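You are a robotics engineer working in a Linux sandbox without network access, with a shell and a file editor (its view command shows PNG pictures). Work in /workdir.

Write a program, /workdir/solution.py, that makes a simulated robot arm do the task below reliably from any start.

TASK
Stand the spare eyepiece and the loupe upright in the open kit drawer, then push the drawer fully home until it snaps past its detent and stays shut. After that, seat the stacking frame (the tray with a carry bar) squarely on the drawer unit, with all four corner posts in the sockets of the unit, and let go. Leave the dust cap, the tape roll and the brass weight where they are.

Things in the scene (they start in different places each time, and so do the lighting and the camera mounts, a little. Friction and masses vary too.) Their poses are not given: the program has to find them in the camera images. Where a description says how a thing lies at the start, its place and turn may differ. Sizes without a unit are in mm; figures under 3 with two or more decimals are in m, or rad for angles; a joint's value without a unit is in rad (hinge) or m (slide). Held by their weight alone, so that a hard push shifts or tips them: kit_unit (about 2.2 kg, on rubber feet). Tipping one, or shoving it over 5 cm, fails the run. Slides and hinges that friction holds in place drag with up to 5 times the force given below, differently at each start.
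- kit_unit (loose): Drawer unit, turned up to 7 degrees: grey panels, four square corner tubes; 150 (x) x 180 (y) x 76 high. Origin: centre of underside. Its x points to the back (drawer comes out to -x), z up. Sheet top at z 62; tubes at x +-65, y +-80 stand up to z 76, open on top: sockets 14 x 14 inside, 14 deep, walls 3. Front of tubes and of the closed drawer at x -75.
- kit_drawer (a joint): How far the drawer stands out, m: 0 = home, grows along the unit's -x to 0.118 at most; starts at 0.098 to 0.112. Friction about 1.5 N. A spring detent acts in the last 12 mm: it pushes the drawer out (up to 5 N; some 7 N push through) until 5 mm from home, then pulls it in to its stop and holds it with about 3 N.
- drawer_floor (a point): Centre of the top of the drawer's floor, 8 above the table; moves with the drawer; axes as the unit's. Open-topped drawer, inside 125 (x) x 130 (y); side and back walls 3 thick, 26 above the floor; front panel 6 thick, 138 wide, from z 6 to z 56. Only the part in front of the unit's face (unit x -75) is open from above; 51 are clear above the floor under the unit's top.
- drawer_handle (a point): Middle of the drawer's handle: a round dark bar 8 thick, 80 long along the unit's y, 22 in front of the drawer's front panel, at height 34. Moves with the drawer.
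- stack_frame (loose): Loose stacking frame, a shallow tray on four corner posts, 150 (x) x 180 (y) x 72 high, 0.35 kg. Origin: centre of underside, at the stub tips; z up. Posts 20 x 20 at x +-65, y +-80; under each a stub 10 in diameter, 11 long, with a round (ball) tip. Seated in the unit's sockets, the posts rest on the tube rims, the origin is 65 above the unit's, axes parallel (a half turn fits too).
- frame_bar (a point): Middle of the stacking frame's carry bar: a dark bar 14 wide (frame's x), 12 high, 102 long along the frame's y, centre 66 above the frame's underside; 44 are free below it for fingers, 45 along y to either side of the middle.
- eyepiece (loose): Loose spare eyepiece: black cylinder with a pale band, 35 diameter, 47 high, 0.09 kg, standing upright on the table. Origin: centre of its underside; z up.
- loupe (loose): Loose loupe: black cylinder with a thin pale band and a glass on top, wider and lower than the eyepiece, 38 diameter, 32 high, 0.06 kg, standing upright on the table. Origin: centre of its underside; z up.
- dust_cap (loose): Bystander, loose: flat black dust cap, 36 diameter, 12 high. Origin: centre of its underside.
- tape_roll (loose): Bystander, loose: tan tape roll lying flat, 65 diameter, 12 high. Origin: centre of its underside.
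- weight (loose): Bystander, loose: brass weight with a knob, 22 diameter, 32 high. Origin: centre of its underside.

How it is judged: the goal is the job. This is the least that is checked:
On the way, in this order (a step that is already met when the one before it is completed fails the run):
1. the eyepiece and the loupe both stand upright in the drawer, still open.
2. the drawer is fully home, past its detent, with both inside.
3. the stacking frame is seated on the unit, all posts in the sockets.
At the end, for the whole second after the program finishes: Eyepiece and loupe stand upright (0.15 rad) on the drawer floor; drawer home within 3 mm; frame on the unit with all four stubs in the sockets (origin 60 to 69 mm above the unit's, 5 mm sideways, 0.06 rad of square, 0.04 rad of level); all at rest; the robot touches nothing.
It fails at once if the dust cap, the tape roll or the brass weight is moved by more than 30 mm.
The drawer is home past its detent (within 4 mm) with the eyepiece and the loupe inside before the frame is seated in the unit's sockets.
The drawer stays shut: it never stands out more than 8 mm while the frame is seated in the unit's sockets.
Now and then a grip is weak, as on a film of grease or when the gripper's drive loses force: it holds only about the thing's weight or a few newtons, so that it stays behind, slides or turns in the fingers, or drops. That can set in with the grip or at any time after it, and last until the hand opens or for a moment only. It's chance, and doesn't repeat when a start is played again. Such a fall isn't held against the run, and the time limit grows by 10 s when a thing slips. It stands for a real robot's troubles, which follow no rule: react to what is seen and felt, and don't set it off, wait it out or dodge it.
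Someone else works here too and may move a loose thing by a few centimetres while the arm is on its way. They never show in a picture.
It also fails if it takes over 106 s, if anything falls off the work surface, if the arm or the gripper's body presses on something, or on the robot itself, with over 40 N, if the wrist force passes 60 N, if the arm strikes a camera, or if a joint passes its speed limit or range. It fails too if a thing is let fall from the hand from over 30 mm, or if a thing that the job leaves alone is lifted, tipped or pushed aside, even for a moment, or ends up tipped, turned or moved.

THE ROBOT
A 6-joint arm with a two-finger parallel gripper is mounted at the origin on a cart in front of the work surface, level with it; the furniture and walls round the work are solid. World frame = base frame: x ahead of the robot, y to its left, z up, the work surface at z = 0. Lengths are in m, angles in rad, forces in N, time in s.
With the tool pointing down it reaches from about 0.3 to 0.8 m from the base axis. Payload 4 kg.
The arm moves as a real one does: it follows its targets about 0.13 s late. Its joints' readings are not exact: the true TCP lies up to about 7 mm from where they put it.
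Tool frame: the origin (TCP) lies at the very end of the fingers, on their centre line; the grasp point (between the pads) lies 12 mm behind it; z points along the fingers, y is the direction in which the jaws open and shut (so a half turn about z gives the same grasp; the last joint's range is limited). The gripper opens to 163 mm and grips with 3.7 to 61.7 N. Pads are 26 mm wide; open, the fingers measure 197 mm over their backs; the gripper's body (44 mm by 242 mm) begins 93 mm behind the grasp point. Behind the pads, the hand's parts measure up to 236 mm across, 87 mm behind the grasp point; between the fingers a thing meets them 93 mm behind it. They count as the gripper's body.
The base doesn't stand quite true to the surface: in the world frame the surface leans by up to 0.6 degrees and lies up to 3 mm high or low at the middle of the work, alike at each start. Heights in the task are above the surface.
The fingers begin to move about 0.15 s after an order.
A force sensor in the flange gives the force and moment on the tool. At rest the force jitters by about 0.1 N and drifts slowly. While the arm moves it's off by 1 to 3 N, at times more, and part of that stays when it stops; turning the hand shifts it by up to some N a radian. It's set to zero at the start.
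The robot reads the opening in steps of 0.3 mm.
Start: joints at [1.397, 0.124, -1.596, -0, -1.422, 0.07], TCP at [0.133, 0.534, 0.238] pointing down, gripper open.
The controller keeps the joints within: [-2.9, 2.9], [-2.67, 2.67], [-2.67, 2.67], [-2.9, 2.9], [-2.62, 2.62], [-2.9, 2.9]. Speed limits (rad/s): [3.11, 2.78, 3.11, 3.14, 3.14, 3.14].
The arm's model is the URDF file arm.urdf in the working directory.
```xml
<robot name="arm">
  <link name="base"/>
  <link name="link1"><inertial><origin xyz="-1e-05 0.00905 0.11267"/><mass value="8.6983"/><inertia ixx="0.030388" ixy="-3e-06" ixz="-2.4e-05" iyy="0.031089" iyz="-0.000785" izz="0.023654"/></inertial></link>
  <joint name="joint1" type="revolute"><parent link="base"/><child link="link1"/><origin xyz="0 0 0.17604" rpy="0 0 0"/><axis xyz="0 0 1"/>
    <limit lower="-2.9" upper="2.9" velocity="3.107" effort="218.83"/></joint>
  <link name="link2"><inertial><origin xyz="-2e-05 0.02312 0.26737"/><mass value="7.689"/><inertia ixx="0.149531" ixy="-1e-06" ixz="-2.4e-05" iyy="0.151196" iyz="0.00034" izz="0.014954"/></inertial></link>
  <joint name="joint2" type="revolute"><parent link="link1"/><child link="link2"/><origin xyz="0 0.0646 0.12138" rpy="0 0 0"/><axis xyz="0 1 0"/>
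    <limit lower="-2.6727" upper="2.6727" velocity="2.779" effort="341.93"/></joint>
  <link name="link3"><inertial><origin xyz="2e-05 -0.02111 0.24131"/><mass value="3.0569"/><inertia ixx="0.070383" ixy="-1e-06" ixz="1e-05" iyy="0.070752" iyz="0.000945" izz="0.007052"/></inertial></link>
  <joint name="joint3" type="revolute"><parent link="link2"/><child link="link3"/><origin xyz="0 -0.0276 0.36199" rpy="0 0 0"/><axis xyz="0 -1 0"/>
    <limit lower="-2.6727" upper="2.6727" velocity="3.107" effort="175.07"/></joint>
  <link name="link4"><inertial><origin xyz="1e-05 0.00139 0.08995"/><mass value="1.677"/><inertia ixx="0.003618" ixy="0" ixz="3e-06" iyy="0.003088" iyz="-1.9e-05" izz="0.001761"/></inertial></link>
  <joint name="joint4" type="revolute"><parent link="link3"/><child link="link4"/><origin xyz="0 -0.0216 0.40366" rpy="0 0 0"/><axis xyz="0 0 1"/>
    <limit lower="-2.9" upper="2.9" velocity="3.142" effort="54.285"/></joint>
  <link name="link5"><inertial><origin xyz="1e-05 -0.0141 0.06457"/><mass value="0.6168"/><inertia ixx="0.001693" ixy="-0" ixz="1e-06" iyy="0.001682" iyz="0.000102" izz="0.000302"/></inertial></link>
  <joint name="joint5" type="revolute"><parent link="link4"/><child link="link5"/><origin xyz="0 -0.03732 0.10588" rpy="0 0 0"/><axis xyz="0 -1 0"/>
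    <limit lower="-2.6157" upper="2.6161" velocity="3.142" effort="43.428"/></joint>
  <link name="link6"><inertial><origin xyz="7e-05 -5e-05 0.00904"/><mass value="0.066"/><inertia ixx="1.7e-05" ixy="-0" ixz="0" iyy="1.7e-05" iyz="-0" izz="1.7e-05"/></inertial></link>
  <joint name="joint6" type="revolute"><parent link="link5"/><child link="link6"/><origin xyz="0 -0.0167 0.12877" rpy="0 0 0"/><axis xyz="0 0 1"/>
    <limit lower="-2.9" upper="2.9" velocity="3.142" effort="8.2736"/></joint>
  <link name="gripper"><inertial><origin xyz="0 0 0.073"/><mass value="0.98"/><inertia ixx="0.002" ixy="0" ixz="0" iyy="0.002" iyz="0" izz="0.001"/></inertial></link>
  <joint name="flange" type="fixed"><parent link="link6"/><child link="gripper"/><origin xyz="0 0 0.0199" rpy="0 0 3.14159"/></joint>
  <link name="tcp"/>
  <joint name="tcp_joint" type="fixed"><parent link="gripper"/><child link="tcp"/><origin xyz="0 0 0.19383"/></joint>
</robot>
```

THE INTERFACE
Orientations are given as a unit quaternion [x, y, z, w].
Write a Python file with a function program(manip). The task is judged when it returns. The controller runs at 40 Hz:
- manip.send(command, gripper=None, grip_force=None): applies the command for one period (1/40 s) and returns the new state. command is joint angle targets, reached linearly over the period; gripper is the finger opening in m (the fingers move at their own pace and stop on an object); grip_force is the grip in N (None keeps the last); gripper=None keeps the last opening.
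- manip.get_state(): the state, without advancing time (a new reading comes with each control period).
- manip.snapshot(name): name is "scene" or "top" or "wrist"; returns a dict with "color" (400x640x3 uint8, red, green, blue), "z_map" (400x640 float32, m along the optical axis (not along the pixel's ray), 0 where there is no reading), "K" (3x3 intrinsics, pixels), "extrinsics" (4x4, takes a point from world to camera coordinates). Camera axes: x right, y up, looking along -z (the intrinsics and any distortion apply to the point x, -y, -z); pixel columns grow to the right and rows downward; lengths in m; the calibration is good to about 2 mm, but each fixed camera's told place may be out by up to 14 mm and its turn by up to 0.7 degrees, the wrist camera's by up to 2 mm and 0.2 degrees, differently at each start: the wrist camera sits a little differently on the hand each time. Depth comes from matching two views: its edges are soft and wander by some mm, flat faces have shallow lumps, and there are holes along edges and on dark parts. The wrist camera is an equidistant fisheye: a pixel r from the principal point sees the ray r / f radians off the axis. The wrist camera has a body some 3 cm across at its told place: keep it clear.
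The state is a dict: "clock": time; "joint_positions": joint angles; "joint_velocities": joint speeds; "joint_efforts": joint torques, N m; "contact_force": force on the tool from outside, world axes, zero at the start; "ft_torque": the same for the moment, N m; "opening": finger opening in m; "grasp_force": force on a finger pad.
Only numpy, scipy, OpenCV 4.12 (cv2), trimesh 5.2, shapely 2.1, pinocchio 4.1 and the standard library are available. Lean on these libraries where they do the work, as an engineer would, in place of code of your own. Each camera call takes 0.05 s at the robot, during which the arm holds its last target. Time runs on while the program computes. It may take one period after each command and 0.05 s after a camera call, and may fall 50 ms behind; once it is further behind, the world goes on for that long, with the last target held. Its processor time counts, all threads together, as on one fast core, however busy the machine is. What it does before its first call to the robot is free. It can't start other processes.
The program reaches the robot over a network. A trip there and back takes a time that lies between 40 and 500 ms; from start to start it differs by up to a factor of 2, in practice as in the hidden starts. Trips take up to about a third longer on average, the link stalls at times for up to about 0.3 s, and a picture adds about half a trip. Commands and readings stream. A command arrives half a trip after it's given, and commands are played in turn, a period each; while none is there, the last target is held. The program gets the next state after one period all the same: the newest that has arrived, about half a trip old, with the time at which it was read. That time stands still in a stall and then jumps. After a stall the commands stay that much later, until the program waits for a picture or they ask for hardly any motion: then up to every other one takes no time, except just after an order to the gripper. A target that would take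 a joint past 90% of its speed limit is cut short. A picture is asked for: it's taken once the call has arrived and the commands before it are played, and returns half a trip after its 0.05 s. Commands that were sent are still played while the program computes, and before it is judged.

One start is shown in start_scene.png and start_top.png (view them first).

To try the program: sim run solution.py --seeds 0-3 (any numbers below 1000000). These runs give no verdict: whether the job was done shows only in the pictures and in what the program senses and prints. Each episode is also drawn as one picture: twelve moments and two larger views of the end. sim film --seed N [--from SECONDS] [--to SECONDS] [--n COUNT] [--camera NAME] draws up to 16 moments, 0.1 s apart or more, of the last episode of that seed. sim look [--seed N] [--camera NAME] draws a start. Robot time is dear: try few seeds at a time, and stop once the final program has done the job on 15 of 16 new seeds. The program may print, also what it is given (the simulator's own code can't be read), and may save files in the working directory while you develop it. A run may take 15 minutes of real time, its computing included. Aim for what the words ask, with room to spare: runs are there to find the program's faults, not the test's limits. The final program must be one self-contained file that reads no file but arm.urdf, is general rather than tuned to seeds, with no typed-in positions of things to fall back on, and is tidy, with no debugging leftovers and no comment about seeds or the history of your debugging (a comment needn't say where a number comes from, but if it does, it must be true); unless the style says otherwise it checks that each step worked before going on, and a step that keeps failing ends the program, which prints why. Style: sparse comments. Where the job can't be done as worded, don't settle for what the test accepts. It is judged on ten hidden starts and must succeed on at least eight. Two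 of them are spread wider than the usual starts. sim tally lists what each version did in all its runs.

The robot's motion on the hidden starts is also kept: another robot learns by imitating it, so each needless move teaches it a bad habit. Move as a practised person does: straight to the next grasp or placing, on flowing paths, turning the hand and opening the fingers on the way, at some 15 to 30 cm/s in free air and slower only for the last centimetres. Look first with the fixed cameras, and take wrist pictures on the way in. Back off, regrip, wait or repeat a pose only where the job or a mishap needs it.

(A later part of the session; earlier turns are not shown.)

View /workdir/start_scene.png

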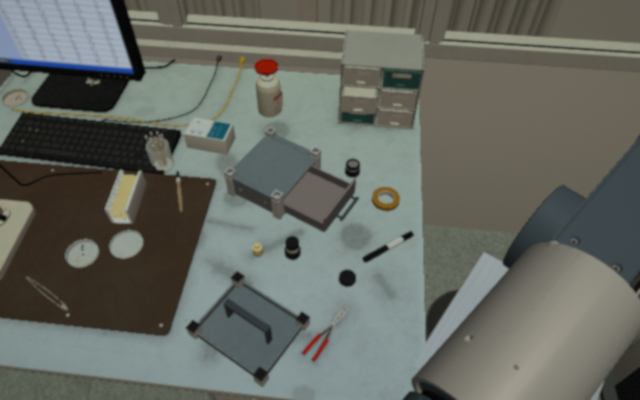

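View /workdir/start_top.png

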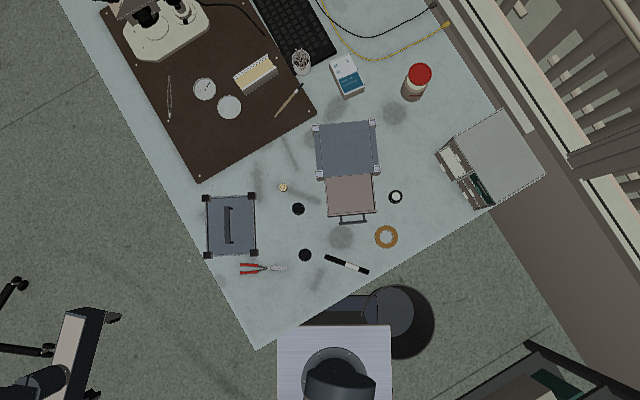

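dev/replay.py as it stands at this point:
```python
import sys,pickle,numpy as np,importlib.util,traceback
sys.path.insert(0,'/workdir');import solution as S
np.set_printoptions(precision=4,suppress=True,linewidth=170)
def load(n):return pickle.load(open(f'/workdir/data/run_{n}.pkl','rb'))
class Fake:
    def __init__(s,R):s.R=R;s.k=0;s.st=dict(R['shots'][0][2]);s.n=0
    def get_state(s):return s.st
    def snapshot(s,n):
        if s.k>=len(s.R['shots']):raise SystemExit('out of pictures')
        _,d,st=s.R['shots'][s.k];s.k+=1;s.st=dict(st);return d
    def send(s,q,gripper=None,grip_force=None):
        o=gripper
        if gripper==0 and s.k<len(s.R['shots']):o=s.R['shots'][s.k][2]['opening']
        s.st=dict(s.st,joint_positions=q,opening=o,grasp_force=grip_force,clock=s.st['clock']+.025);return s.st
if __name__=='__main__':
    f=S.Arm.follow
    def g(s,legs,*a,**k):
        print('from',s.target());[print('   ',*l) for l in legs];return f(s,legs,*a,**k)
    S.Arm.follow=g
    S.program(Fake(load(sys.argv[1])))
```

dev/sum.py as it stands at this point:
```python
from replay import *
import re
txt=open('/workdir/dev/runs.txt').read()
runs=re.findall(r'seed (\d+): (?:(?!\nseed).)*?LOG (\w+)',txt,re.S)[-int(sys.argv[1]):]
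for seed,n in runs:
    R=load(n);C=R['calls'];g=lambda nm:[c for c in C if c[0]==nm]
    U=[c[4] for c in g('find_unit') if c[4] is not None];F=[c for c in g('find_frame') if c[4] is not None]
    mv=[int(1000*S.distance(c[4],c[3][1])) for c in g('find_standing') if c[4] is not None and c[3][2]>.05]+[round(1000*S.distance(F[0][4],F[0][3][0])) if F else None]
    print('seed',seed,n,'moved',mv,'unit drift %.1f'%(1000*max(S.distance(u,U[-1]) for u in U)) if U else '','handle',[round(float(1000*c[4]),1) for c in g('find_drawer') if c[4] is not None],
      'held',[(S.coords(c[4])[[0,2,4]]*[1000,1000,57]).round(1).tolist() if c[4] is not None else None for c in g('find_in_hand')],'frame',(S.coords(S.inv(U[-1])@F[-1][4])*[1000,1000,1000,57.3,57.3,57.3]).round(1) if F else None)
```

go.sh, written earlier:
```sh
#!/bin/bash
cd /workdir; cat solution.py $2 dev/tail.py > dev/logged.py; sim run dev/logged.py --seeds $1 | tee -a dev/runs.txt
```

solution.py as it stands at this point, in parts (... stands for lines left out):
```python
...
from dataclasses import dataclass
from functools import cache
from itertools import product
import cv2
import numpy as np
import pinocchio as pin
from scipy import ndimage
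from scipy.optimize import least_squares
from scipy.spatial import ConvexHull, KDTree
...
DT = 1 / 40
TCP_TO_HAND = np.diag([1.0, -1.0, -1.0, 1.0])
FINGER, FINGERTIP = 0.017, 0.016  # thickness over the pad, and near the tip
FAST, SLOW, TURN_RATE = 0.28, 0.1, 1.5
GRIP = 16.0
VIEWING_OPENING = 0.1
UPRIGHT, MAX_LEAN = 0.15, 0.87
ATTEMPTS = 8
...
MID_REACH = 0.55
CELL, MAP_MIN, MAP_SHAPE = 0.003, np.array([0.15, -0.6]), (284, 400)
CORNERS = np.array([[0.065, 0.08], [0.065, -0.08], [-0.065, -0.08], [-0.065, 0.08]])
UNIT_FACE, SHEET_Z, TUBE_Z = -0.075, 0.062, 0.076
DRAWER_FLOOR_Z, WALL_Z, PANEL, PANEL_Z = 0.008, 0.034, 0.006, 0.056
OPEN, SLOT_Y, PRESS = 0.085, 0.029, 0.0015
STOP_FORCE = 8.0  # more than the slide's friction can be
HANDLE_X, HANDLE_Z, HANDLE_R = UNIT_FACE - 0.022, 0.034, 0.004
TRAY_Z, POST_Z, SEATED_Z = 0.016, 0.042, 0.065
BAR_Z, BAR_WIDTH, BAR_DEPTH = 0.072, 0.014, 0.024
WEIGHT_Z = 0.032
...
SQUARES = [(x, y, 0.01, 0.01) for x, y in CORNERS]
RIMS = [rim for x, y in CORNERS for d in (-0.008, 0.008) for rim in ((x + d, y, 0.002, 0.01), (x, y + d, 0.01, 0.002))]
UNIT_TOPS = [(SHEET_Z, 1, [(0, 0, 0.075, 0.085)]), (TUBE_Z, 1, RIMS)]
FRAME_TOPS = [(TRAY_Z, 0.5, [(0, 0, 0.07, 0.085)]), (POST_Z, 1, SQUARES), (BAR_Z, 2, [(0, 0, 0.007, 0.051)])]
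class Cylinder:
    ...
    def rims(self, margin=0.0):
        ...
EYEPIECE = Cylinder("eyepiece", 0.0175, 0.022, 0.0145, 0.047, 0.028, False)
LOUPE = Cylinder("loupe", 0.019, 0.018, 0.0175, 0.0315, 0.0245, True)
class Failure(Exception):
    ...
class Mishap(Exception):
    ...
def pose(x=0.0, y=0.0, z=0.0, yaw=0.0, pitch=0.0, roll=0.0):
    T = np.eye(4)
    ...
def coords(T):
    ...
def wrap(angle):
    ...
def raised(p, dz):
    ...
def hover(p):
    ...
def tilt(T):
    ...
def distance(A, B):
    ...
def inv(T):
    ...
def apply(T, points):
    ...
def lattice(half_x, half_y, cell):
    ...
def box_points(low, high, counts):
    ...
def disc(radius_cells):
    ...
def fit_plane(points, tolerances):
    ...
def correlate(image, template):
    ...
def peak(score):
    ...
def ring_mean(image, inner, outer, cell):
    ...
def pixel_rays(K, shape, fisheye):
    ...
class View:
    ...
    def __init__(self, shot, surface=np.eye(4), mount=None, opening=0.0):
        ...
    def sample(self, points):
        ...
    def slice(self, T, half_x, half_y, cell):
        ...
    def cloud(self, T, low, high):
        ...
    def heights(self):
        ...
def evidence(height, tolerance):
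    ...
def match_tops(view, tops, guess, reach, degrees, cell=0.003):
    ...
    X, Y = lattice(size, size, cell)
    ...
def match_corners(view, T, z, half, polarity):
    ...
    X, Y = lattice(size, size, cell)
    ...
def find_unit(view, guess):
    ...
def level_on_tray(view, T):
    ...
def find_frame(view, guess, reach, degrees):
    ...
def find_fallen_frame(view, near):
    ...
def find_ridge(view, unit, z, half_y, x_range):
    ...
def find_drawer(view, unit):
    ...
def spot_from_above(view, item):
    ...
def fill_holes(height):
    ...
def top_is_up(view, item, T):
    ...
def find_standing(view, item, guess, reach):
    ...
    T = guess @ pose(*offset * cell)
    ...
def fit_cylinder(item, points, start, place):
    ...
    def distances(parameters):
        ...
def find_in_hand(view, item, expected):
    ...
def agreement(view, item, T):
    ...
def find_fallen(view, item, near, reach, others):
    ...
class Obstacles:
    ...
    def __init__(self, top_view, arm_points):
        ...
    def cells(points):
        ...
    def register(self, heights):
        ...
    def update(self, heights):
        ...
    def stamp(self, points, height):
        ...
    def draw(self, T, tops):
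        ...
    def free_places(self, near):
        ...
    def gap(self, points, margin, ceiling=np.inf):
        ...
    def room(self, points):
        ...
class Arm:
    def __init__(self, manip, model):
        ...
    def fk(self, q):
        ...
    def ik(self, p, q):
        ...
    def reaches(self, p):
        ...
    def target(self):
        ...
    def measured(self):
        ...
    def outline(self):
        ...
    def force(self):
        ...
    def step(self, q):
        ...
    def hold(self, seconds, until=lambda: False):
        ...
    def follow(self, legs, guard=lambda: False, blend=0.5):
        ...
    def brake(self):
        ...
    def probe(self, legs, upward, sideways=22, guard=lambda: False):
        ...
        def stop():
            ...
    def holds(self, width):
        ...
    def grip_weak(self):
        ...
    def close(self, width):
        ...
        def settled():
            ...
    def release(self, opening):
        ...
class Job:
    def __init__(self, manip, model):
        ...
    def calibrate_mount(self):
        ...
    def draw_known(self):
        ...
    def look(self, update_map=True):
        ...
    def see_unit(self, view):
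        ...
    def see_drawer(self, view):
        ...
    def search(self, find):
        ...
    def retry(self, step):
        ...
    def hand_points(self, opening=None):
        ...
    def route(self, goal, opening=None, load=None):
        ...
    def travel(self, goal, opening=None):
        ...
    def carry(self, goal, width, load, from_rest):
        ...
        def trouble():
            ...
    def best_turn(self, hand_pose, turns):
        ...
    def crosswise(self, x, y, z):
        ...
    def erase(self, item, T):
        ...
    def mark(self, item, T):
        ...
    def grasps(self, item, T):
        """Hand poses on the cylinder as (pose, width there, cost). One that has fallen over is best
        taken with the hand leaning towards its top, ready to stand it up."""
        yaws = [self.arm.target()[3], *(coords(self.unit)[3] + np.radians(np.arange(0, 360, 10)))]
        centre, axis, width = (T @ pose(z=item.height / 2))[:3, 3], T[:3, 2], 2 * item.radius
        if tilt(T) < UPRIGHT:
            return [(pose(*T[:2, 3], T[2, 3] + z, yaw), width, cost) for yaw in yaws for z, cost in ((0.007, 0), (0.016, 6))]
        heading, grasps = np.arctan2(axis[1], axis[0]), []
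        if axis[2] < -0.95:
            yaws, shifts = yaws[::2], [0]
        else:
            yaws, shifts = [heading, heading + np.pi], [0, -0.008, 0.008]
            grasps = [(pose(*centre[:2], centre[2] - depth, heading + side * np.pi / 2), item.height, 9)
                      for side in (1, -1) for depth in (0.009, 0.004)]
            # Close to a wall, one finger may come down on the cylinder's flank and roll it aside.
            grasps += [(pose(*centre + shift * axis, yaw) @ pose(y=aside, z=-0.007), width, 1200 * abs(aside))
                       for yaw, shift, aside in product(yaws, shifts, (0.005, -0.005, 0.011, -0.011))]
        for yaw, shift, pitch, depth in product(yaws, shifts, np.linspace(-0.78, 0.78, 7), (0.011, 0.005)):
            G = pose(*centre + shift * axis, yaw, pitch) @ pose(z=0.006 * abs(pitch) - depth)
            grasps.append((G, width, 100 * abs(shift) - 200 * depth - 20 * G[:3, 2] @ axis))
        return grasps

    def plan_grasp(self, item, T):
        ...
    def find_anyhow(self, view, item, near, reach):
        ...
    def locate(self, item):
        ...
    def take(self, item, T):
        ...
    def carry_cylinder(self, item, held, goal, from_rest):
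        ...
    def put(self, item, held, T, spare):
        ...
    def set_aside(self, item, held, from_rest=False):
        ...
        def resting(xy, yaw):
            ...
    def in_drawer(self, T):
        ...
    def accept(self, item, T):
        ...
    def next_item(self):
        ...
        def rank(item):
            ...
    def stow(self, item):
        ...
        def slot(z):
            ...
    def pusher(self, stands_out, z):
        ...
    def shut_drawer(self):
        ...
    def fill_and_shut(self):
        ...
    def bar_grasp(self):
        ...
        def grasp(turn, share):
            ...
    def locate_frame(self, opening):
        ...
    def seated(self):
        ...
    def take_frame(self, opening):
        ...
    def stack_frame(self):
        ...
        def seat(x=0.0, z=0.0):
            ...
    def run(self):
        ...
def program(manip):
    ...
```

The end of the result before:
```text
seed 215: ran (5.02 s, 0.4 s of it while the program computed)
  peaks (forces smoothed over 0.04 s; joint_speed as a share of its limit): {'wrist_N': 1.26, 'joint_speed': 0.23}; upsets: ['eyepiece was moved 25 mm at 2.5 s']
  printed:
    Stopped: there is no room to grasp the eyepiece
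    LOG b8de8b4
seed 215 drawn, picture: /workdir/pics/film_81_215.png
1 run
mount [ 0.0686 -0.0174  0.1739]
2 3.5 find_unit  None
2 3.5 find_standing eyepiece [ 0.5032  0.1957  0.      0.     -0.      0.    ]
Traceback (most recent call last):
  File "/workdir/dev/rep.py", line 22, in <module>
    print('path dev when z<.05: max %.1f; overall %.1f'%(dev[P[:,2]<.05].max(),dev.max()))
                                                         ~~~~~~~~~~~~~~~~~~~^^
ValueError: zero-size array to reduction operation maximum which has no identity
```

```bash
cd /workdir/dev && cat > m.py <<'E'
from replay import *
import cv2
R=load(sys.argv[1]);pg=S.Job.plan_grasp;n=[0];ims=[]
def g(s,item,T):
    r=pg(s,item,T);s.erase(item,T)
    print('plan',item.name,S.coords(T),r,'frame',S.coords(s.frame))
    for yaw in np.radians(np.arange(0,180,10)):
        print('  %3d'%np.degrees(yaw),[[round(1000*s.map.room(S.apply(S.pose(*T[:2,3],z,yaw),s.hand_points(.035+sp)))) for sp in(.026,.016,.009)] for z in(.007,.016,.028)])
    i,j=s.map.cells(T[None,:3,3])[0];w=s.map.grid[i-40:i+41,j-40:j+41][::-1,::-1]
    im=cv2.applyColorMap((np.clip(w/.08,0,1)*255).astype(np.uint8),cv2.COLORMAP_TURBO);im=cv2.resize(im,None,fx=8,fy=8,interpolation=0)
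    cv2.circle(im,(324,324),int(17.5/3*8),(255,255,255),1);ims.append(im);cv2.imwrite('/workdir/pics/m.png',np.hstack(ims[:3]))
    s.mark(item,T);return r
S.Job.plan_grasp=g
lk=S.Job.look
def l(s,*a,**k):
    v=lk(s,*a,**k);F=S.find_frame(v,s.frame,.03,range(-9,10,3));print('frame seen',None if F is None else S.coords(F));return v
S.Job.look=l
import os;os.chdir('/workdir');S.program(Fake(R))
E
python3 m.py b8de8b4
```

View /workdir/pics/m.png

```text
plan eyepiece [ 0.508  0.18   0.     0.    -0.     0.   ] (array([ 0.508 ,  0.18  ,  0.007 ,  1.6406, -0.    ,  0.    ]), 0.035, 0.061, 0.0) frame [ 0.4501  0.2953  0.      0.3142 -0.      0.    ]
    0 [[-3, -3, 0], [-3, -3, 0], [6, 9, 9]]
   10 [[-3, -3, 0], [-3, -3, 0], [15, 15, 15]]
   20 [[-3, -3, 0], [-3, -3, 0], [15, 15, 15]]
   29 [[-3, -3, -3], [-3, -3, -3], [15, 15, 15]]
   40 [[-3, -3, -3], [-3, -3, -3], [15, 15, 15]]
   50 [[-3, -3, -3], [-3, -3, -3], [15, 15, 15]]
   59 [[-3, -3, -3], [-3, -3, -3], [15, 15, 15]]
   70 [[-3, -3, -3], [0, -3, -3], [15, 15, 15]]
   80 [[-3, -3, -3], [0, -3, -3], [15, 15, 15]]
   90 [[0, -3, -3], [3, -3, -3], [15, 15, 15]]
  100 [[-3, -3, -3], [0, -3, -3], [15, 15, 15]]
  110 [[0, -3, -3], [0, -3, -3], [15, 15, 15]]
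  119 [[0, -3, -3], [0, -3, 0], [12, 12, 15]]
  130 [[3, -3, -3], [3, -3, 0], [6, 9, 9]]
  140 [[0, -3, -3], [3, 0, 0], [3, 6, 9]]
  150 [[-3, -3, -3], [-3, 0, -3], [3, 6, 9]]
  160 [[-3, -3, 0], [-3, -3, 0], [3, 9, 12]]
  170 [[-3, -3, -3], [-3, -3, -3], [3, 6, 9]]
frame seen [ 0.4548  0.2909 -0.0014  0.3234  0.0109 -0.0049]
plan eyepiece [ 0.5032  0.1957  0.      0.     -0.      0.    ] (array([ 0.5032,  0.1957,  0.007 ,  1.6406, -0.    ,  0.    ]), 0.035, 0.061, -0.003) frame [ 0.4555  0.2887  0.      0.3142 -0.      0.    ]
    0 [[-3, -3, -3], [-3, -3, -3], [-3, -3, -3]]
   10 [[-3, -3, -3], [-3, -3, -3], [0, 0, -3]]
   20 [[-3, -3, -3], [-3, -3, -3], [0, -3, -3]]
   29 [[-3, -3, -3], [-3, -3, -3], [0, 0, -3]]
   40 [[-3, -3, -3], [-3, -3, -3], [-3, -3, -3]]
   50 [[-3, -3, -3], [-3, -3, -3], [-3, -3, -3]]
   59 [[-3, -3, -3], [-3, -3, -3], [-3, -3, -3]]
   70 [[-3, -3, -3], [-3, -3, -3], [-3, -3, -3]]
   80 [[-3, -3, -3], [-3, -3, -3], [-3, -3, -3]]
   90 [[-3, -3, -3], [-3, -3, -3], [-3, -3, -3]]
  100 [[-3, -3, -3], [-3, -3, -3], [-3, 0, 0]]
  110 [[-3, -3, 0], [-3, -3, 0], [-3, -3, 0]]
  119 [[-3, -3, -3], [-3, -3, -3], [-3, -3, 0]]
  130 [[-3, -3, -3], [-3, -3, -3], [-3, -3, -3]]
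  140 [[-3, -3, -3], [-3, -3, -3], [-3, -3, -3]]
  150 [[-3, -3, -3], [-3, -3, -3], [-3, -3, -3]]
  160 [[-3, -3, -3], [-3, -3, -3], [-3, -3, -3]]
  170 [[-3, -3, -3], [-3, -3, -3], [-3, -3, -3]]
Stopped: there is no room to grasp the eyepiece
```

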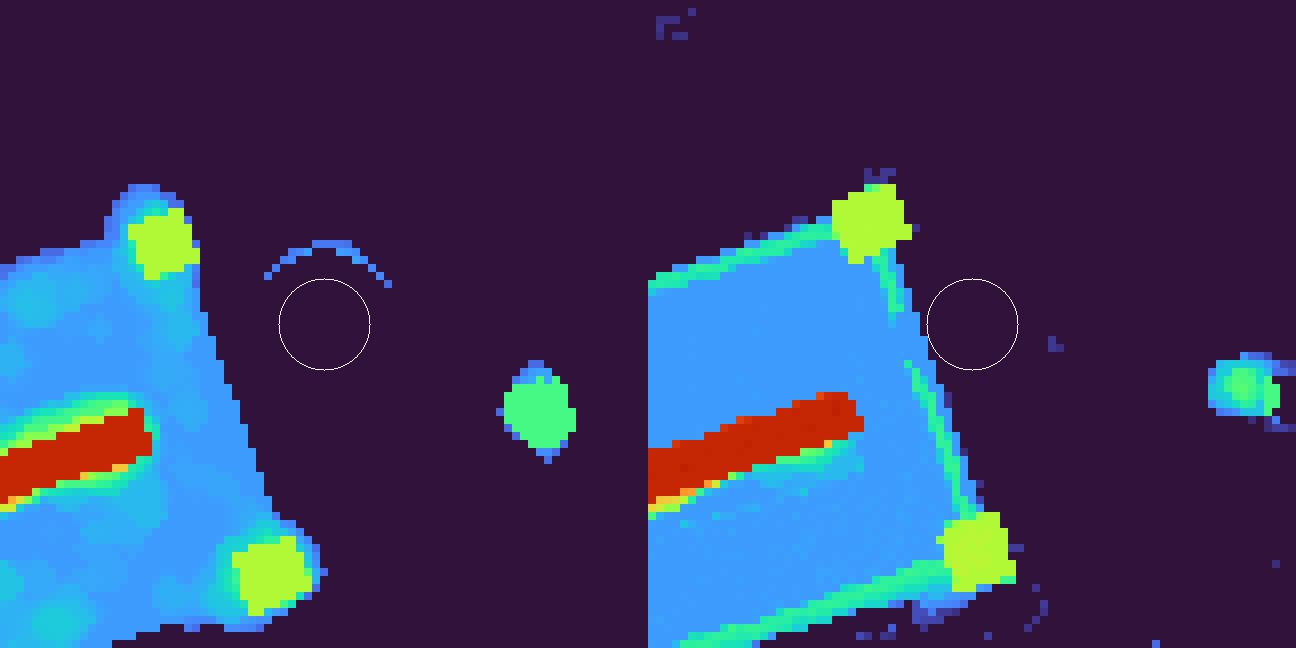

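```bash
cd /workdir && cp solution.py dev/v22.py && python3 - <<'E'
s=open('solution.py').read()
a="""            return [(pose(*T[:2, 3], T[2, 3] + z, yaw), width, cost) for yaw in yaws for z, cost in ((0.007, 0), (0.016, 6))]
"""
b="""            # Close beside something, the pads may take it higher up or off their centre.
            holds = ((0, 0.007, 0), (0.006, 0.007, 4), (-0.006, 0.007, 4), (0, 0.016, 6))
            return [(pose(*T[:3, 3], yaw) @ pose(x, 0, z), width, cost) for yaw in yaws for x, z, cost in holds]
"""
assert s.count(a)==1
open('solution.py','w').write(s.replace(a,b))
E
cd dev && python3 m.py b8de8b4 | grep -v '^  ' ; cat > st.py <<'E'
from replay import *
import os,time,shapely as sh
os.chdir('/workdir')
R=load('b8de8b4');J=[]
def tk(s,item,T):J.append(s);s.erase(item,T);raise S.Failure('x')
S.Job.take=tk;S.program(Fake(R));s=J[0];base=s.map.grid.copy()
def rect(T,x,y,a,b):return sh.Polygon(S.apply(T,np.array([[x+a,y+b,0],[x+a,y-b,0],[x-a,y-b,0],[x-a,y+b,0]]))[:,:2])
fr=sh.union_all([rect(s.frame,0,0,.073,.083)]+[rect(s.frame,*q) for q in S.SQUARES])
un=sh.union_all([rect(s.unit,0,0,.075,.088),rect(s.unit,-.13,0,.052,.069)]+[rect(s.unit,*q) for q in S.SQUARES])
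s.map.grid[:]=0;s.draw_known();clean=s.map.grid.copy()
new=S.Job.grasps
old=lambda s,i,T:[g for g in new(s,i,T) if g[2]!=4]
for nm,poly,g0 in(('frame',fr,base),('unit',un,clean)):
  for gap in(.003,.006,.012):
    ring=poly.buffer(.0175+gap).exterior;out=[]
    for f in(old,new):
        S.Job.grasps=f;r=[];t=time.process_time()
        for u in np.arange(40)/40:
            p=ring.interpolate(u,normalized=True);s.map.grid=g0.copy();s.map.grown={}
            r.append(s.plan_grasp(S.EYEPIECE,S.pose(p.x,p.y))[3])
        r=np.array(r);out.append('refused %d, touching %d, %.0f ms'%((r<0).sum(),(r==0).sum(),(time.process_time()-t)*25))
    print(nm,gap,' | '.join(out))
E
python3 st.py
```

```text
plan eyepiece [ 0.508  0.18   0.     0.    -0.     0.   ] (array([ 0.508 ,  0.18  ,  0.007 ,  1.6406, -0.    ,  0.    ]), 0.035, 0.061, 0.0) frame [ 0.4501  0.2953  0.      0.3142 -0.      0.    ]
frame seen [ 0.4548  0.2909 -0.0014  0.3234  0.0109 -0.0049]
plan eyepiece [ 0.5032  0.1957  0.      0.     -0.      0.    ] (array([ 0.5046,  0.1899,  0.007 ,  1.8151, -0.    ,  0.    ]), 0.035, 0.061, 0.003) frame [ 0.4555  0.2887  0.      0.3142 -0.      0.    ]
4.9 s: no firm grip on the eyepiece
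plan eyepiece [ 0.5032  0.1957  0.      0.     -0.      0.    ] (array([ 0.5046,  0.1899,  0.007 ,  1.8151, -0.    ,  0.    ]), 0.035, 0.061, 0.003) frame [ 0.4555  0.2887  0.      0.3142 -0.      0.    ]
Stopped: x
frame 0.003 refused 7, touching 13, 44 ms | refused 3, touching 9, 81 ms
frame 0.006 refused 3, touching 6, 43 ms | refused 2, touching 4, 82 ms
frame 0.012 refused 0, touching 3, 42 ms | refused 0, touching 0, 81 ms
unit 0.003 refused 8, touching 4, 46 ms | refused 3, touching 5, 84 ms
unit 0.006 refused 6, touching 4, 44 ms | refused 3, touching 3, 81 ms
unit 0.012 refused 2, touching 3, 43 ms | refused 1, touching 0, 80 ms
out of pictures
```

```bash
cd /workdir/dev && cat > st2.py <<'E'
exec(open('st.py').read().split("new=S.Job.grasps")[0])
def mk(holds):
    def f(s,item,T):
        yaws=[s.arm.target()[3],*(S.coords(s.unit)[3]+np.radians(np.arange(0,360,10)))]
        return [(S.pose(*T[:3,3],yaw)@S.pose(x,0,z),.035,c) for yaw in yaws for x,z,c in holds]
    return f
A=((0,.007,0),(.006,.007,4),(-.006,.007,4),(0,.016,6))
V=dict(cur=A,s8=((0,.007,0),(.008,.007,4),(-.008,.007,4),(0,.016,6)),hi=A+((.007,.016,9),(-.007,.016,9)),top=A+((.006,.034,12),(-.006,.034,12)))
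for nm,poly,g0 in(('frame',fr,base),('unit',un,clean)):
  for gap in(.003,.006,.012):
    ring=poly.buffer(.0175+gap).exterior;print(nm,gap)
    for k,h in V.items():
        S.Job.grasps=mk(h);bad=[]
        for u in np.arange(40)/40:
            p=ring.interpolate(u,normalized=True);s.map.grid=g0.copy();s.map.grown={}
            if s.plan_grasp(S.EYEPIECE,S.pose(p.x,p.y))[3]<0:bad.append((1000*(S.inv(getattr(s,nm))@S.pose(p.x,p.y))[:2,3]).round().tolist())
        print('   ',k,bad)
E
python3 st2.py | tail -31
```

```text
Stopped: x
frame 0.003
    cur [[-19.0, 104.0], [21.0, 104.0], [41.0, 105.0]]
    s8 [[21.0, 104.0], [41.0, 105.0]]
    hi [[21.0, 104.0]]
    top []
frame 0.006
    cur [[20.0, 106.0], [40.0, 108.0]]
    s8 []
    hi []
    top []
frame 0.012
    cur []
    s8 []
    hi []
    top []
unit 0.003
    cur [[-106.0, -89.0], [-202.0, -30.0], [-202.0, 20.0]]
    s8 [[-106.0, -89.0], [-202.0, -30.0]]
    hi [[-106.0, -89.0], [-202.0, -30.0], [-202.0, 20.0]]
    top [[-106.0, -89.0], [-202.0, -30.0], [-202.0, 20.0]]
unit 0.006
    cur [[-106.0, -92.0], [-205.0, -6.0], [-205.0, 19.0]]
    s8 [[-205.0, -6.0]]
    hi [[-205.0, -6.0]]
    top [[-106.0, -92.0], [-205.0, -6.0], [-205.0, 19.0]]
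unit 0.012
    cur [[-211.0, -9.0]]
    s8 [[-211.0, -9.0]]
    hi [[-211.0, -9.0]]
    top [[-211.0, -9.0]]
```

```bash
cd /workdir && sed -i 's/(0.006, 0.007, 4), (-0.006, 0.007, 4)/(0.007, 0.007, 4), (-0.007, 0.007, 4)/' solution.py && diff dev/v22.py solution.py; dev/go.sh 215 && python3 dev/sum.py 1 && sim film --seed 215 --from 3.5 --to 11 --n 12 --camera wrist
```

```text
915c915,917
<             return [(pose(*T[:2, 3], T[2, 3] + z, yaw), width, cost) for yaw in yaws for z, cost in ((0.007, 0), (0.016, 6))]
---
>             # Close beside something, the pads may take it higher up or off their centre.
>             holds = ((0, 0.007, 0), (0.007, 0.007, 4), (-0.007, 0.007, 4), (0, 0.016, 6))
>             return [(pose(*T[:3, 3], yaw) @ pose(x, 0, z), width, cost) for yaw in yaws for x, z, cost in holds]
seed 215: ran (33.93 s, 0.77 s of it while the program computed)
  peaks (forces smoothed over 0.04 s; joint_speed as a share of its limit): {'wrist_N': 10.68, 'joint_speed': 0.44}; upsets: ['eyepiece was moved 25 mm at 2.5 s']
  printed:
    Done: eyepiece and loupe stowed, drawer 0.7 mm from home, frame seated 65.6 mm up and 0.2 mm off centre.
    LOG 9c9b991
seed 215 drawn, picture: /workdir/pics/film_82_215.png
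1 run
seed 215 9c9b991 moved [22, 5, 1] unit drift 0.9 handle [104.7, 104.6, 106.7, 0.7] held [[5.5, -7.3, 0.6], [-1.0, -8.3, 0.0]] frame [ 0.1 -0.2 65.6 -0.1 -0.   0. ]
picture: /workdir/pics/part_3_215.png
```

View /workdir/pics/part_3_215.png

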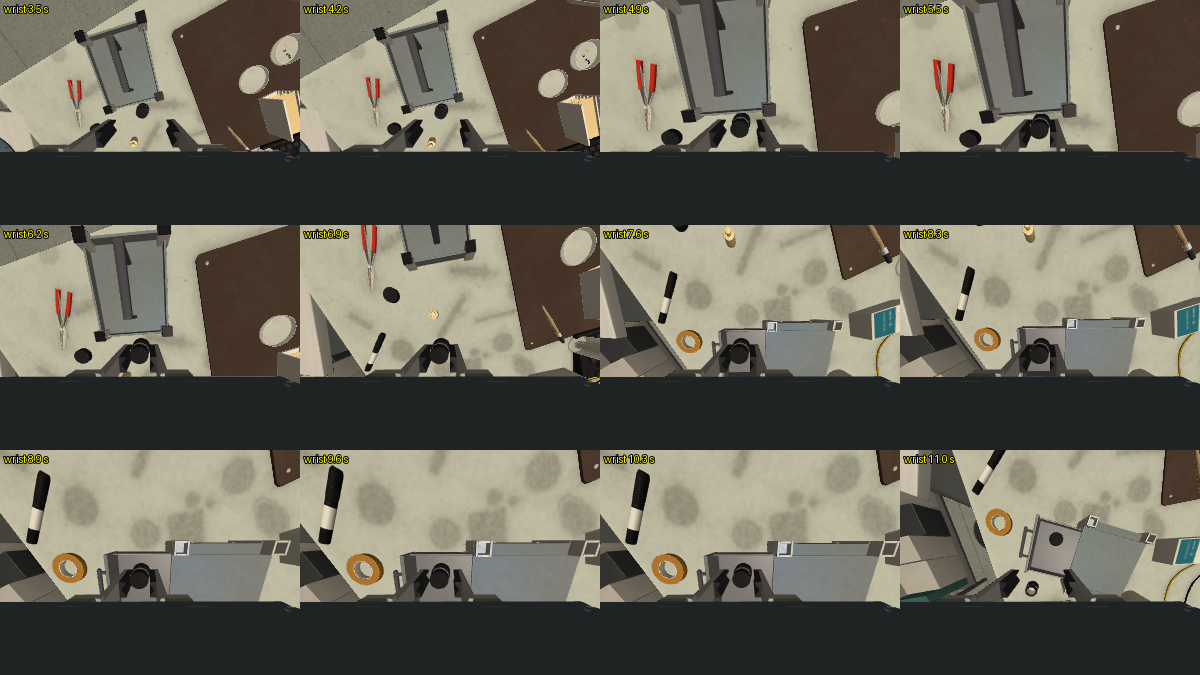

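```bash
cd /workdir && sim run solution.py --seeds 300-305 | grep -v drawn
```

```text
seed 300: ran (32.05 s, 0.7 s of it while the program computed)
  peaks (forces smoothed over 0.04 s; joint_speed as a share of its limit): {'wrist_N': 12.25, 'joint_speed': 0.34}; upsets: ['eyepiece was moved 15 mm at 2.6 s']
  printed:
    Done: eyepiece and loupe stowed, drawer 0.1 mm from home, frame seated 65.3 mm up and 0.4 mm off centre.
seed 301: ran (38.18 s, 8.05 s of it while the program computed)
  peaks (forces smoothed over 0.04 s; joint_speed as a share of its limit): {'wrist_N': 1.29, 'joint_speed': 0.48}; upsets: ['eyepiece was moved 23 mm at 9.4 s']
  printed:
    Stopped: the loupe is out of reach
seed 302: ran (39.58 s, 0.97 s of it while the program computed)
  peaks (forces smoothed over 0.04 s; joint_speed as a share of its limit): {'wrist_N': 13.56, 'joint_speed': 0.42}; upsets: ['eyepiece was moved 35 mm at 2.7 s']
  printed:
    26.0 s: the frame slipped out of the fingers
    29.6 s: the frame slipped out of the fingers
    Done: eyepiece and loupe stowed, drawer -0.0 mm from home, frame seated 65.2 mm up and 0.1 mm off centre.
seed 303: ran (33.09 s, 0.76 s of it while the program computed)
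  peaks (forces smoothed over 0.04 s; joint_speed as a share of its limit): {'wrist_N': 9.86, 'joint_speed': 0.5}
  printed:
    Done: eyepiece and loupe stowed, drawer -0.4 mm from home, frame seated 65.2 mm up and 0.9 mm off centre.
seed 304: ran (36.54 s, 0.68 s of it while the program computed)
  peaks (forces smoothed over 0.04 s; joint_speed as a share of its limit): {'wrist_N': 27.03, 'joint_speed': 0.42}
  printed:
    13.0 s: the grip is weak, gripping again
    30.6 s: the frame's stubs missed the sockets
    Done: eyepiece and loupe stowed, drawer 0.2 mm from home, frame seated 65.4 mm up and 0.6 mm off centre.
seed 305: ran (33.2 s, 0.69 s of it while the program computed)
  peaks (forces smoothed over 0.04 s; joint_speed as a share of its limit): {'wrist_N': 10.83, 'joint_speed': 0.35}; upsets: ['eyepiece was moved 32 mm at 3.0 s']
  printed:
    Done: eyepiece and loupe stowed, drawer -0.2 mm from home, frame seated 64.9 mm up and 0.3 mm off centre.
6 run
```

View /workdir/pics/film_88_301.png

```bash
cd /workdir && ls pics | grep _30; sim film --seed 304 --from 28.5 --to 33 --n 16 --camera wrist; sim film --seed 302 --from 24.5 --to 33 --n 16
```

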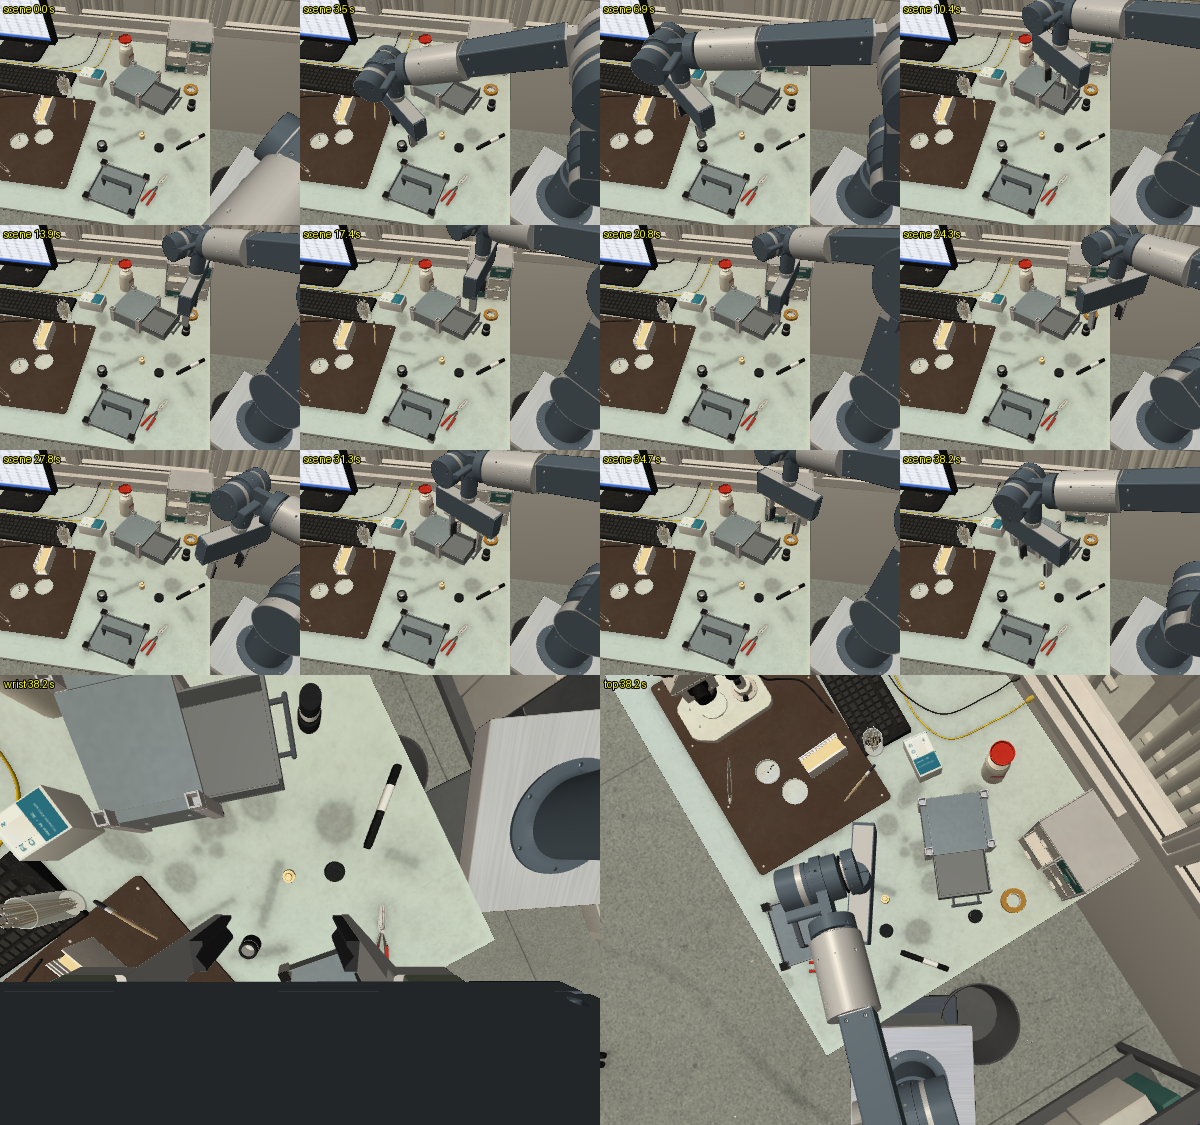

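```text
film_30_1.png
film_30_2.png
film_88_300.png
film_88_301.png
film_88_302.png
film_88_303.png
film_88_304.png
film_88_305.png
picture: /workdir/pics/part_4_304.png
picture: /workdir/pics/part_5_302.png
```

```bash
cd /workdir && cat > dev/short.py <<'E'

def _hook(M):
    send=M.send
    def f(*a,**k):
        if len(M.shots)>=4 and M.t>6:raise Failure('dev cut')
        return send(*a,**k)
    M.send=f
E
dev/go.sh 301 dev/short.py; id=$(grep LOG dev/runs.txt | tail -1 | awk '{print $2}'); python3 dev/rep.py $id 2>/dev/null| tail
```

View /workdir/pics/part_4_304.png

View /workdir/pics/part_5_302.png

```text
seed 301: ran (7.52 s, 1.38 s of it while the program computed)
  peaks (forces smoothed over 0.04 s; joint_speed as a share of its limit): {'wrist_N': 1.25, 'joint_speed': 0.18}
  printed:
    Stopped: dev cut
    LOG 48bade3
seed 301 drawn, picture: /workdir/pics/film_89_301.png
1 run
mount [ 0.0686 -0.0174  0.1738]
2 3.5 find_unit  None
2 3.5 find_standing loupe None
2 3.5 find_fallen loupe None
3 4.9 find_fallen loupe None
```

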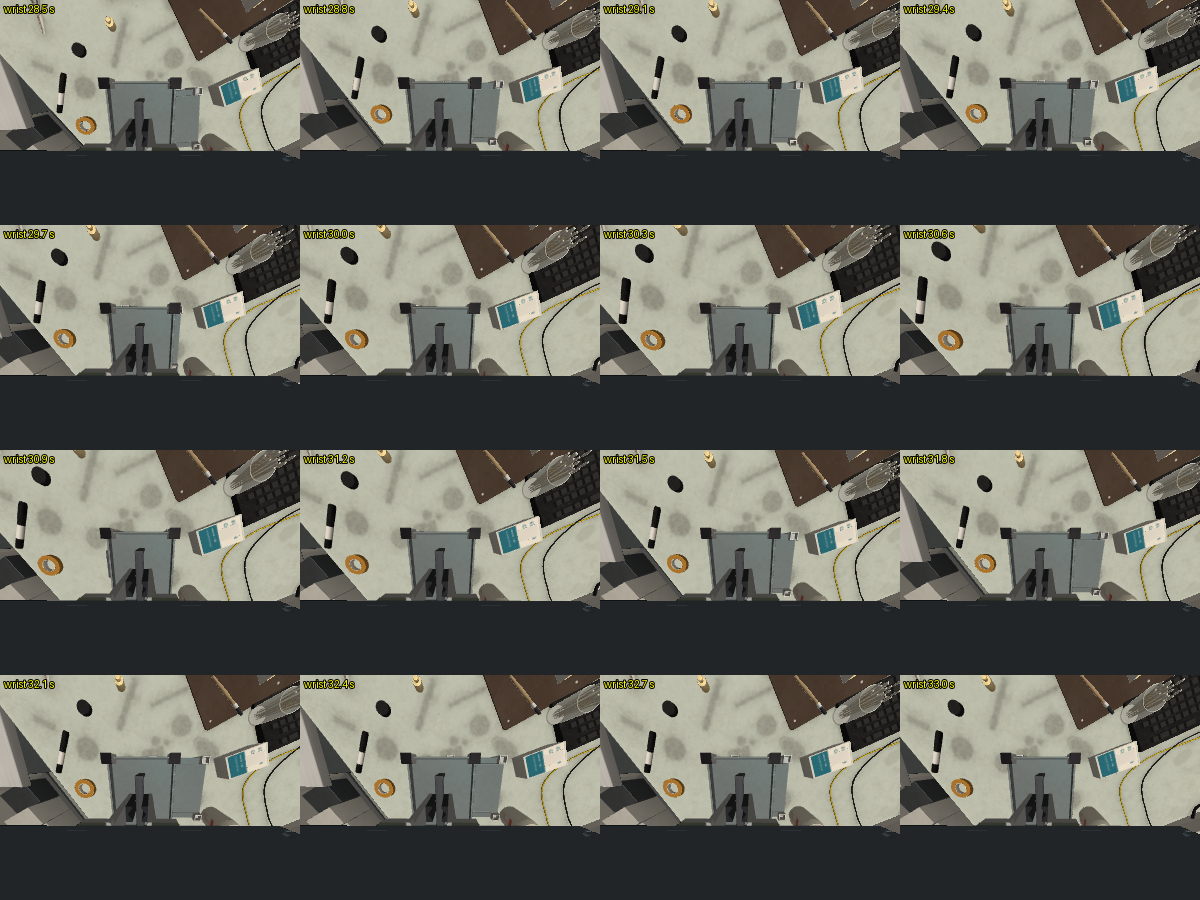

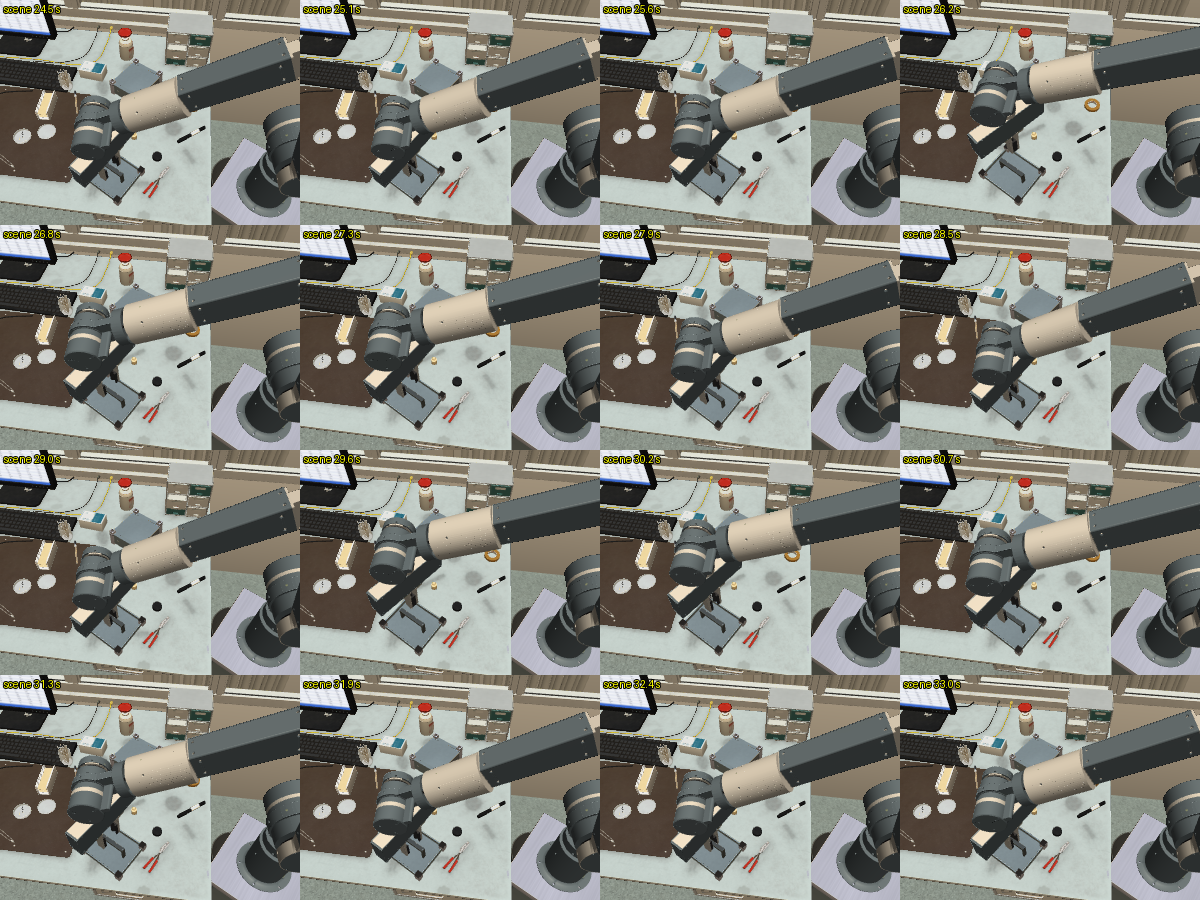

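```bash
cd /workdir/dev && cat > l.py <<'E'
from replay import *
import cv2
R=load(sys.argv[1])
c=[c for c in R['calls'] if c[0]=='find_standing'][0]
n,d,st=R['shots'][c[1]];v=S.View(d,c[5],R['mount'],st['opening']);item=S.LOUPE;guess=c[3][1];reach=.07
print(S.coords(guess),v.bright,S.coords(v.surface))
cell,size=.001,item.top_radius+.005
gray,height=v.slice(guess@S.pose(z=item.height),reach+size,reach+size,cell)
r=np.hypot(*S.lattice(size,size,cell));template=np.clip((item.top_radius-r)/cell,-1,1)*(r<size)
ev=S.evidence(S.fill_holes(height),.004)
score=S.correlate(ev,template)/np.abs(template).sum()
ring=(np.abs(r-item.top_radius+.003)<.001).astype(float);bl=S.correlate(gray,ring/ring.sum())
print(S.peak(score),S.peak(score*(bl<.6*v.bright)));o,_=S.peak(score);print(bl[int(o[0]+70),int(o[1]+70)]/v.bright,S.top_is_up(v,item,guess@S.pose(*o*cell)))
h=cv2.applyColorMap((np.clip(np.nan_to_num(height,nan=-1,posinf=1)/.04+.5,0,1)*255).astype(np.uint8),cv2.COLORMAP_TURBO);h[np.isnan(height)]=255
im=np.hstack([cv2.cvtColor(gray.astype(np.uint8),cv2.COLOR_GRAY2BGR),h,cv2.cvtColor(((ev+1)*127).astype(np.uint8),cv2.COLOR_GRAY2BGR)])
cv2.imwrite('/workdir/pics/m.png',cv2.resize(im,None,fx=3,fy=3,interpolation=0))
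E
python3 l.py 48bade3
```

View /workdir/pics/m.png

```text
[ 0.5736  0.1852  0.     -0.     -0.      0.    ] 170.0 [ 0.      0.     -0.0022 -0.     -0.013   0.0075]
(array([1.8866, 2.5777]), 0.9158244191978133) (array([-67.4115,  59.4302]), 0.18608171990794778)
0.6305112 True
```

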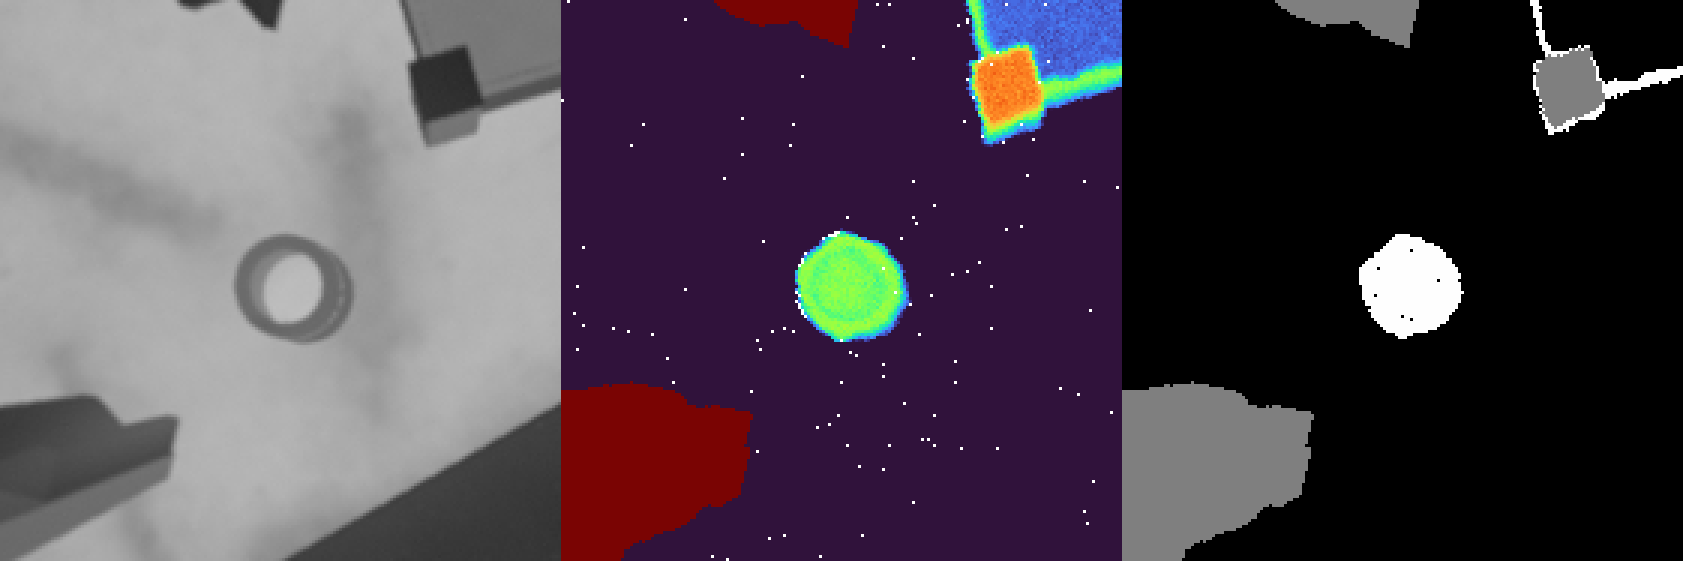

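```bash
cd /workdir/dev && cat > l2.py <<'E'
from replay import *
import cv2,glob
rows=[]
for f in sorted(glob.glob('/workdir/data/run_*.pkl')):
    try:R=pickle.load(open(f,'rb'))
    except Exception:continue
    for c in R.get('calls',[]):
        if c[0]!='find_standing' or len(c)<7 or len(c[3])<3:continue
        n,d,st=R['shots'][c[1]];v=S.View(d,c[5],R['mount'],st['opening']);item=S.LOUPE if c[3][0]=='loupe' else S.EYEPIECE;guess=c[3][1];reach=c[3][2]
        cell,size=.001,item.top_radius+.005
        gray,height=v.slice(guess@S.pose(z=item.height),reach+size,reach+size,cell)
        r=np.hypot(*S.lattice(size,size,cell));template=np.clip((item.top_radius-r)/cell,-1,1)*(r<size)
        score=S.correlate(S.evidence(S.fill_holes(height),.004),template)/np.abs(template).sum()
        ring=(np.abs(r-item.top_radius+.003)<.001).astype(float);bl=S.correlate(gray,ring/ring.sum())/v.bright
        i,j=np.unravel_index(score.argmax(),score.shape);I,J=np.indices(score.shape);far=np.hypot(I-i,J-j)>20
        rows.append((item.name,reach,c[4] is not None,score[i,j],bl[i,j],score[far].max(),f[-11:-4]))
for nm in('loupe','eyepiece'):
  for reach in(.07,.025):
    a=np.array([r[3:6] for r in rows if r[0]==nm and r[1]==reach and r[2]])
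    print(nm,reach,len(a),'share min/5%/med',np.percentile(a[:,0],[0,5,50]),'gray med/95/max',np.percentile(a[:,1],[50,95,100]),'false max',a[:,2].max())
print([r for r in rows if not r[2]])
E
python3 l2.py
```

```bash
cd /workdir && dev/go.sh 304 && python3 dev/sum.py 1;  id=$(grep LOG dev/runs.txt | tail -1 | awk '{print $2}'); python3 dev/rep.py $id 2>/dev/null| tail -16
```

```text
loupe 0.07 32 share min/5%/med [0.8613 0.8648 0.9092] gray med/95/max [0.1939 0.3602 0.3836] false max 0.5927603978797548
loupe 0.025 46 share min/5%/med [0.8149 0.8227 0.8853] gray med/95/max [0.1873 0.2705 0.3309] false max 0.13107964008629175
eyepiece 0.07 30 share min/5%/med [0.8915 0.9    0.9213] gray med/95/max [0.1663 0.3338 0.3641] false max 0.28621465962569903
eyepiece 0.025 44 share min/5%/med [0.6276 0.8291 0.8878] gray med/95/max [0.1788 0.2619 0.2749] false max 0.17341368814895572
[('loupe', 0.07, False, np.float64(0.9158244191978133), np.float32(0.6260379), np.float64(0.21931752447002664), '48bade3'), ('eyepiece', 0.07, False, np.float64(0.34076086260898897), np.float32(0.28549382), np.float64(0.1937316186511708), '7da50d2')]
```

```text
seed 304: ran (32.22 s, 0.72 s of it while the program computed)
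  peaks (forces smoothed over 0.04 s; joint_speed as a share of its limit): {'wrist_N': 8.55, 'joint_speed': 0.42}
  printed:
    Done: eyepiece and loupe stowed, drawer 0.2 mm from home, frame seated 65.3 mm up and 0.6 mm off centre.
    LOG 921f8d6
seed 304 drawn, picture: /workdir/pics/film_90_304.png
1 run
seed 304 921f8d6 moved [5, 6, 3] unit drift 1.3 handle [99.6, 99.7, 101.9, 0.2] held [[-1.9, -8.4, 0.1], [-8.2, -7.8, 0.6]] frame [-0.6  0.  65.3 -0.   0.  -0.1]
5 11.1 find_standing eyepiece [ 0.4731 -0.2909  0.     -0.     -0.      0.    ]
6 14.4 find_in_hand eyepiece [-0.0082  0.     -0.0078  0.      0.0108  0.    ]
6 14.4 find_unit  [ 0.6708 -0.1381  0.      0.0247 -0.      0.    ]
6 14.4 find_drawer  0.09973548042774201
7 16.1 find_standing eyepiece [ 0.5486 -0.1683  0.008   1.5954 -0.      0.    ]
8 17.7 find_unit  [ 0.6708 -0.1381  0.      0.0247 -0.      0.    ]
8 17.7 find_drawer  0.10192055690288544
8 17.7 find_standing loupe [ 0.5462 -0.1109  0.008   0.0247 -0.      0.    ]
8 17.7 find_standing eyepiece [ 0.547  -0.1683  0.008   0.0247 -0.      0.    ]
9 20.5 find_unit  [ 0.6707 -0.1378  0.      0.0221 -0.      0.    ]
9 20.5 find_drawer  0.00015295671224593854
10 23.1 find_frame  [ 0.4938  0.259  -0.0002 -1.0743 -0.0005 -0.0003]
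11 27.7 find_frame  [ 0.5945 -0.1388  0.0976  0.008  -0.0024  0.0034]
11 27.7 find_unit  [ 0.6709 -0.1378  0.      0.025  -0.      0.    ]
12 29.9 find_frame  [ 0.6703 -0.1378  0.0653  0.0249  0.0006 -0.0013]
path dev when z<.05: max 4.7; overall 5.5
```

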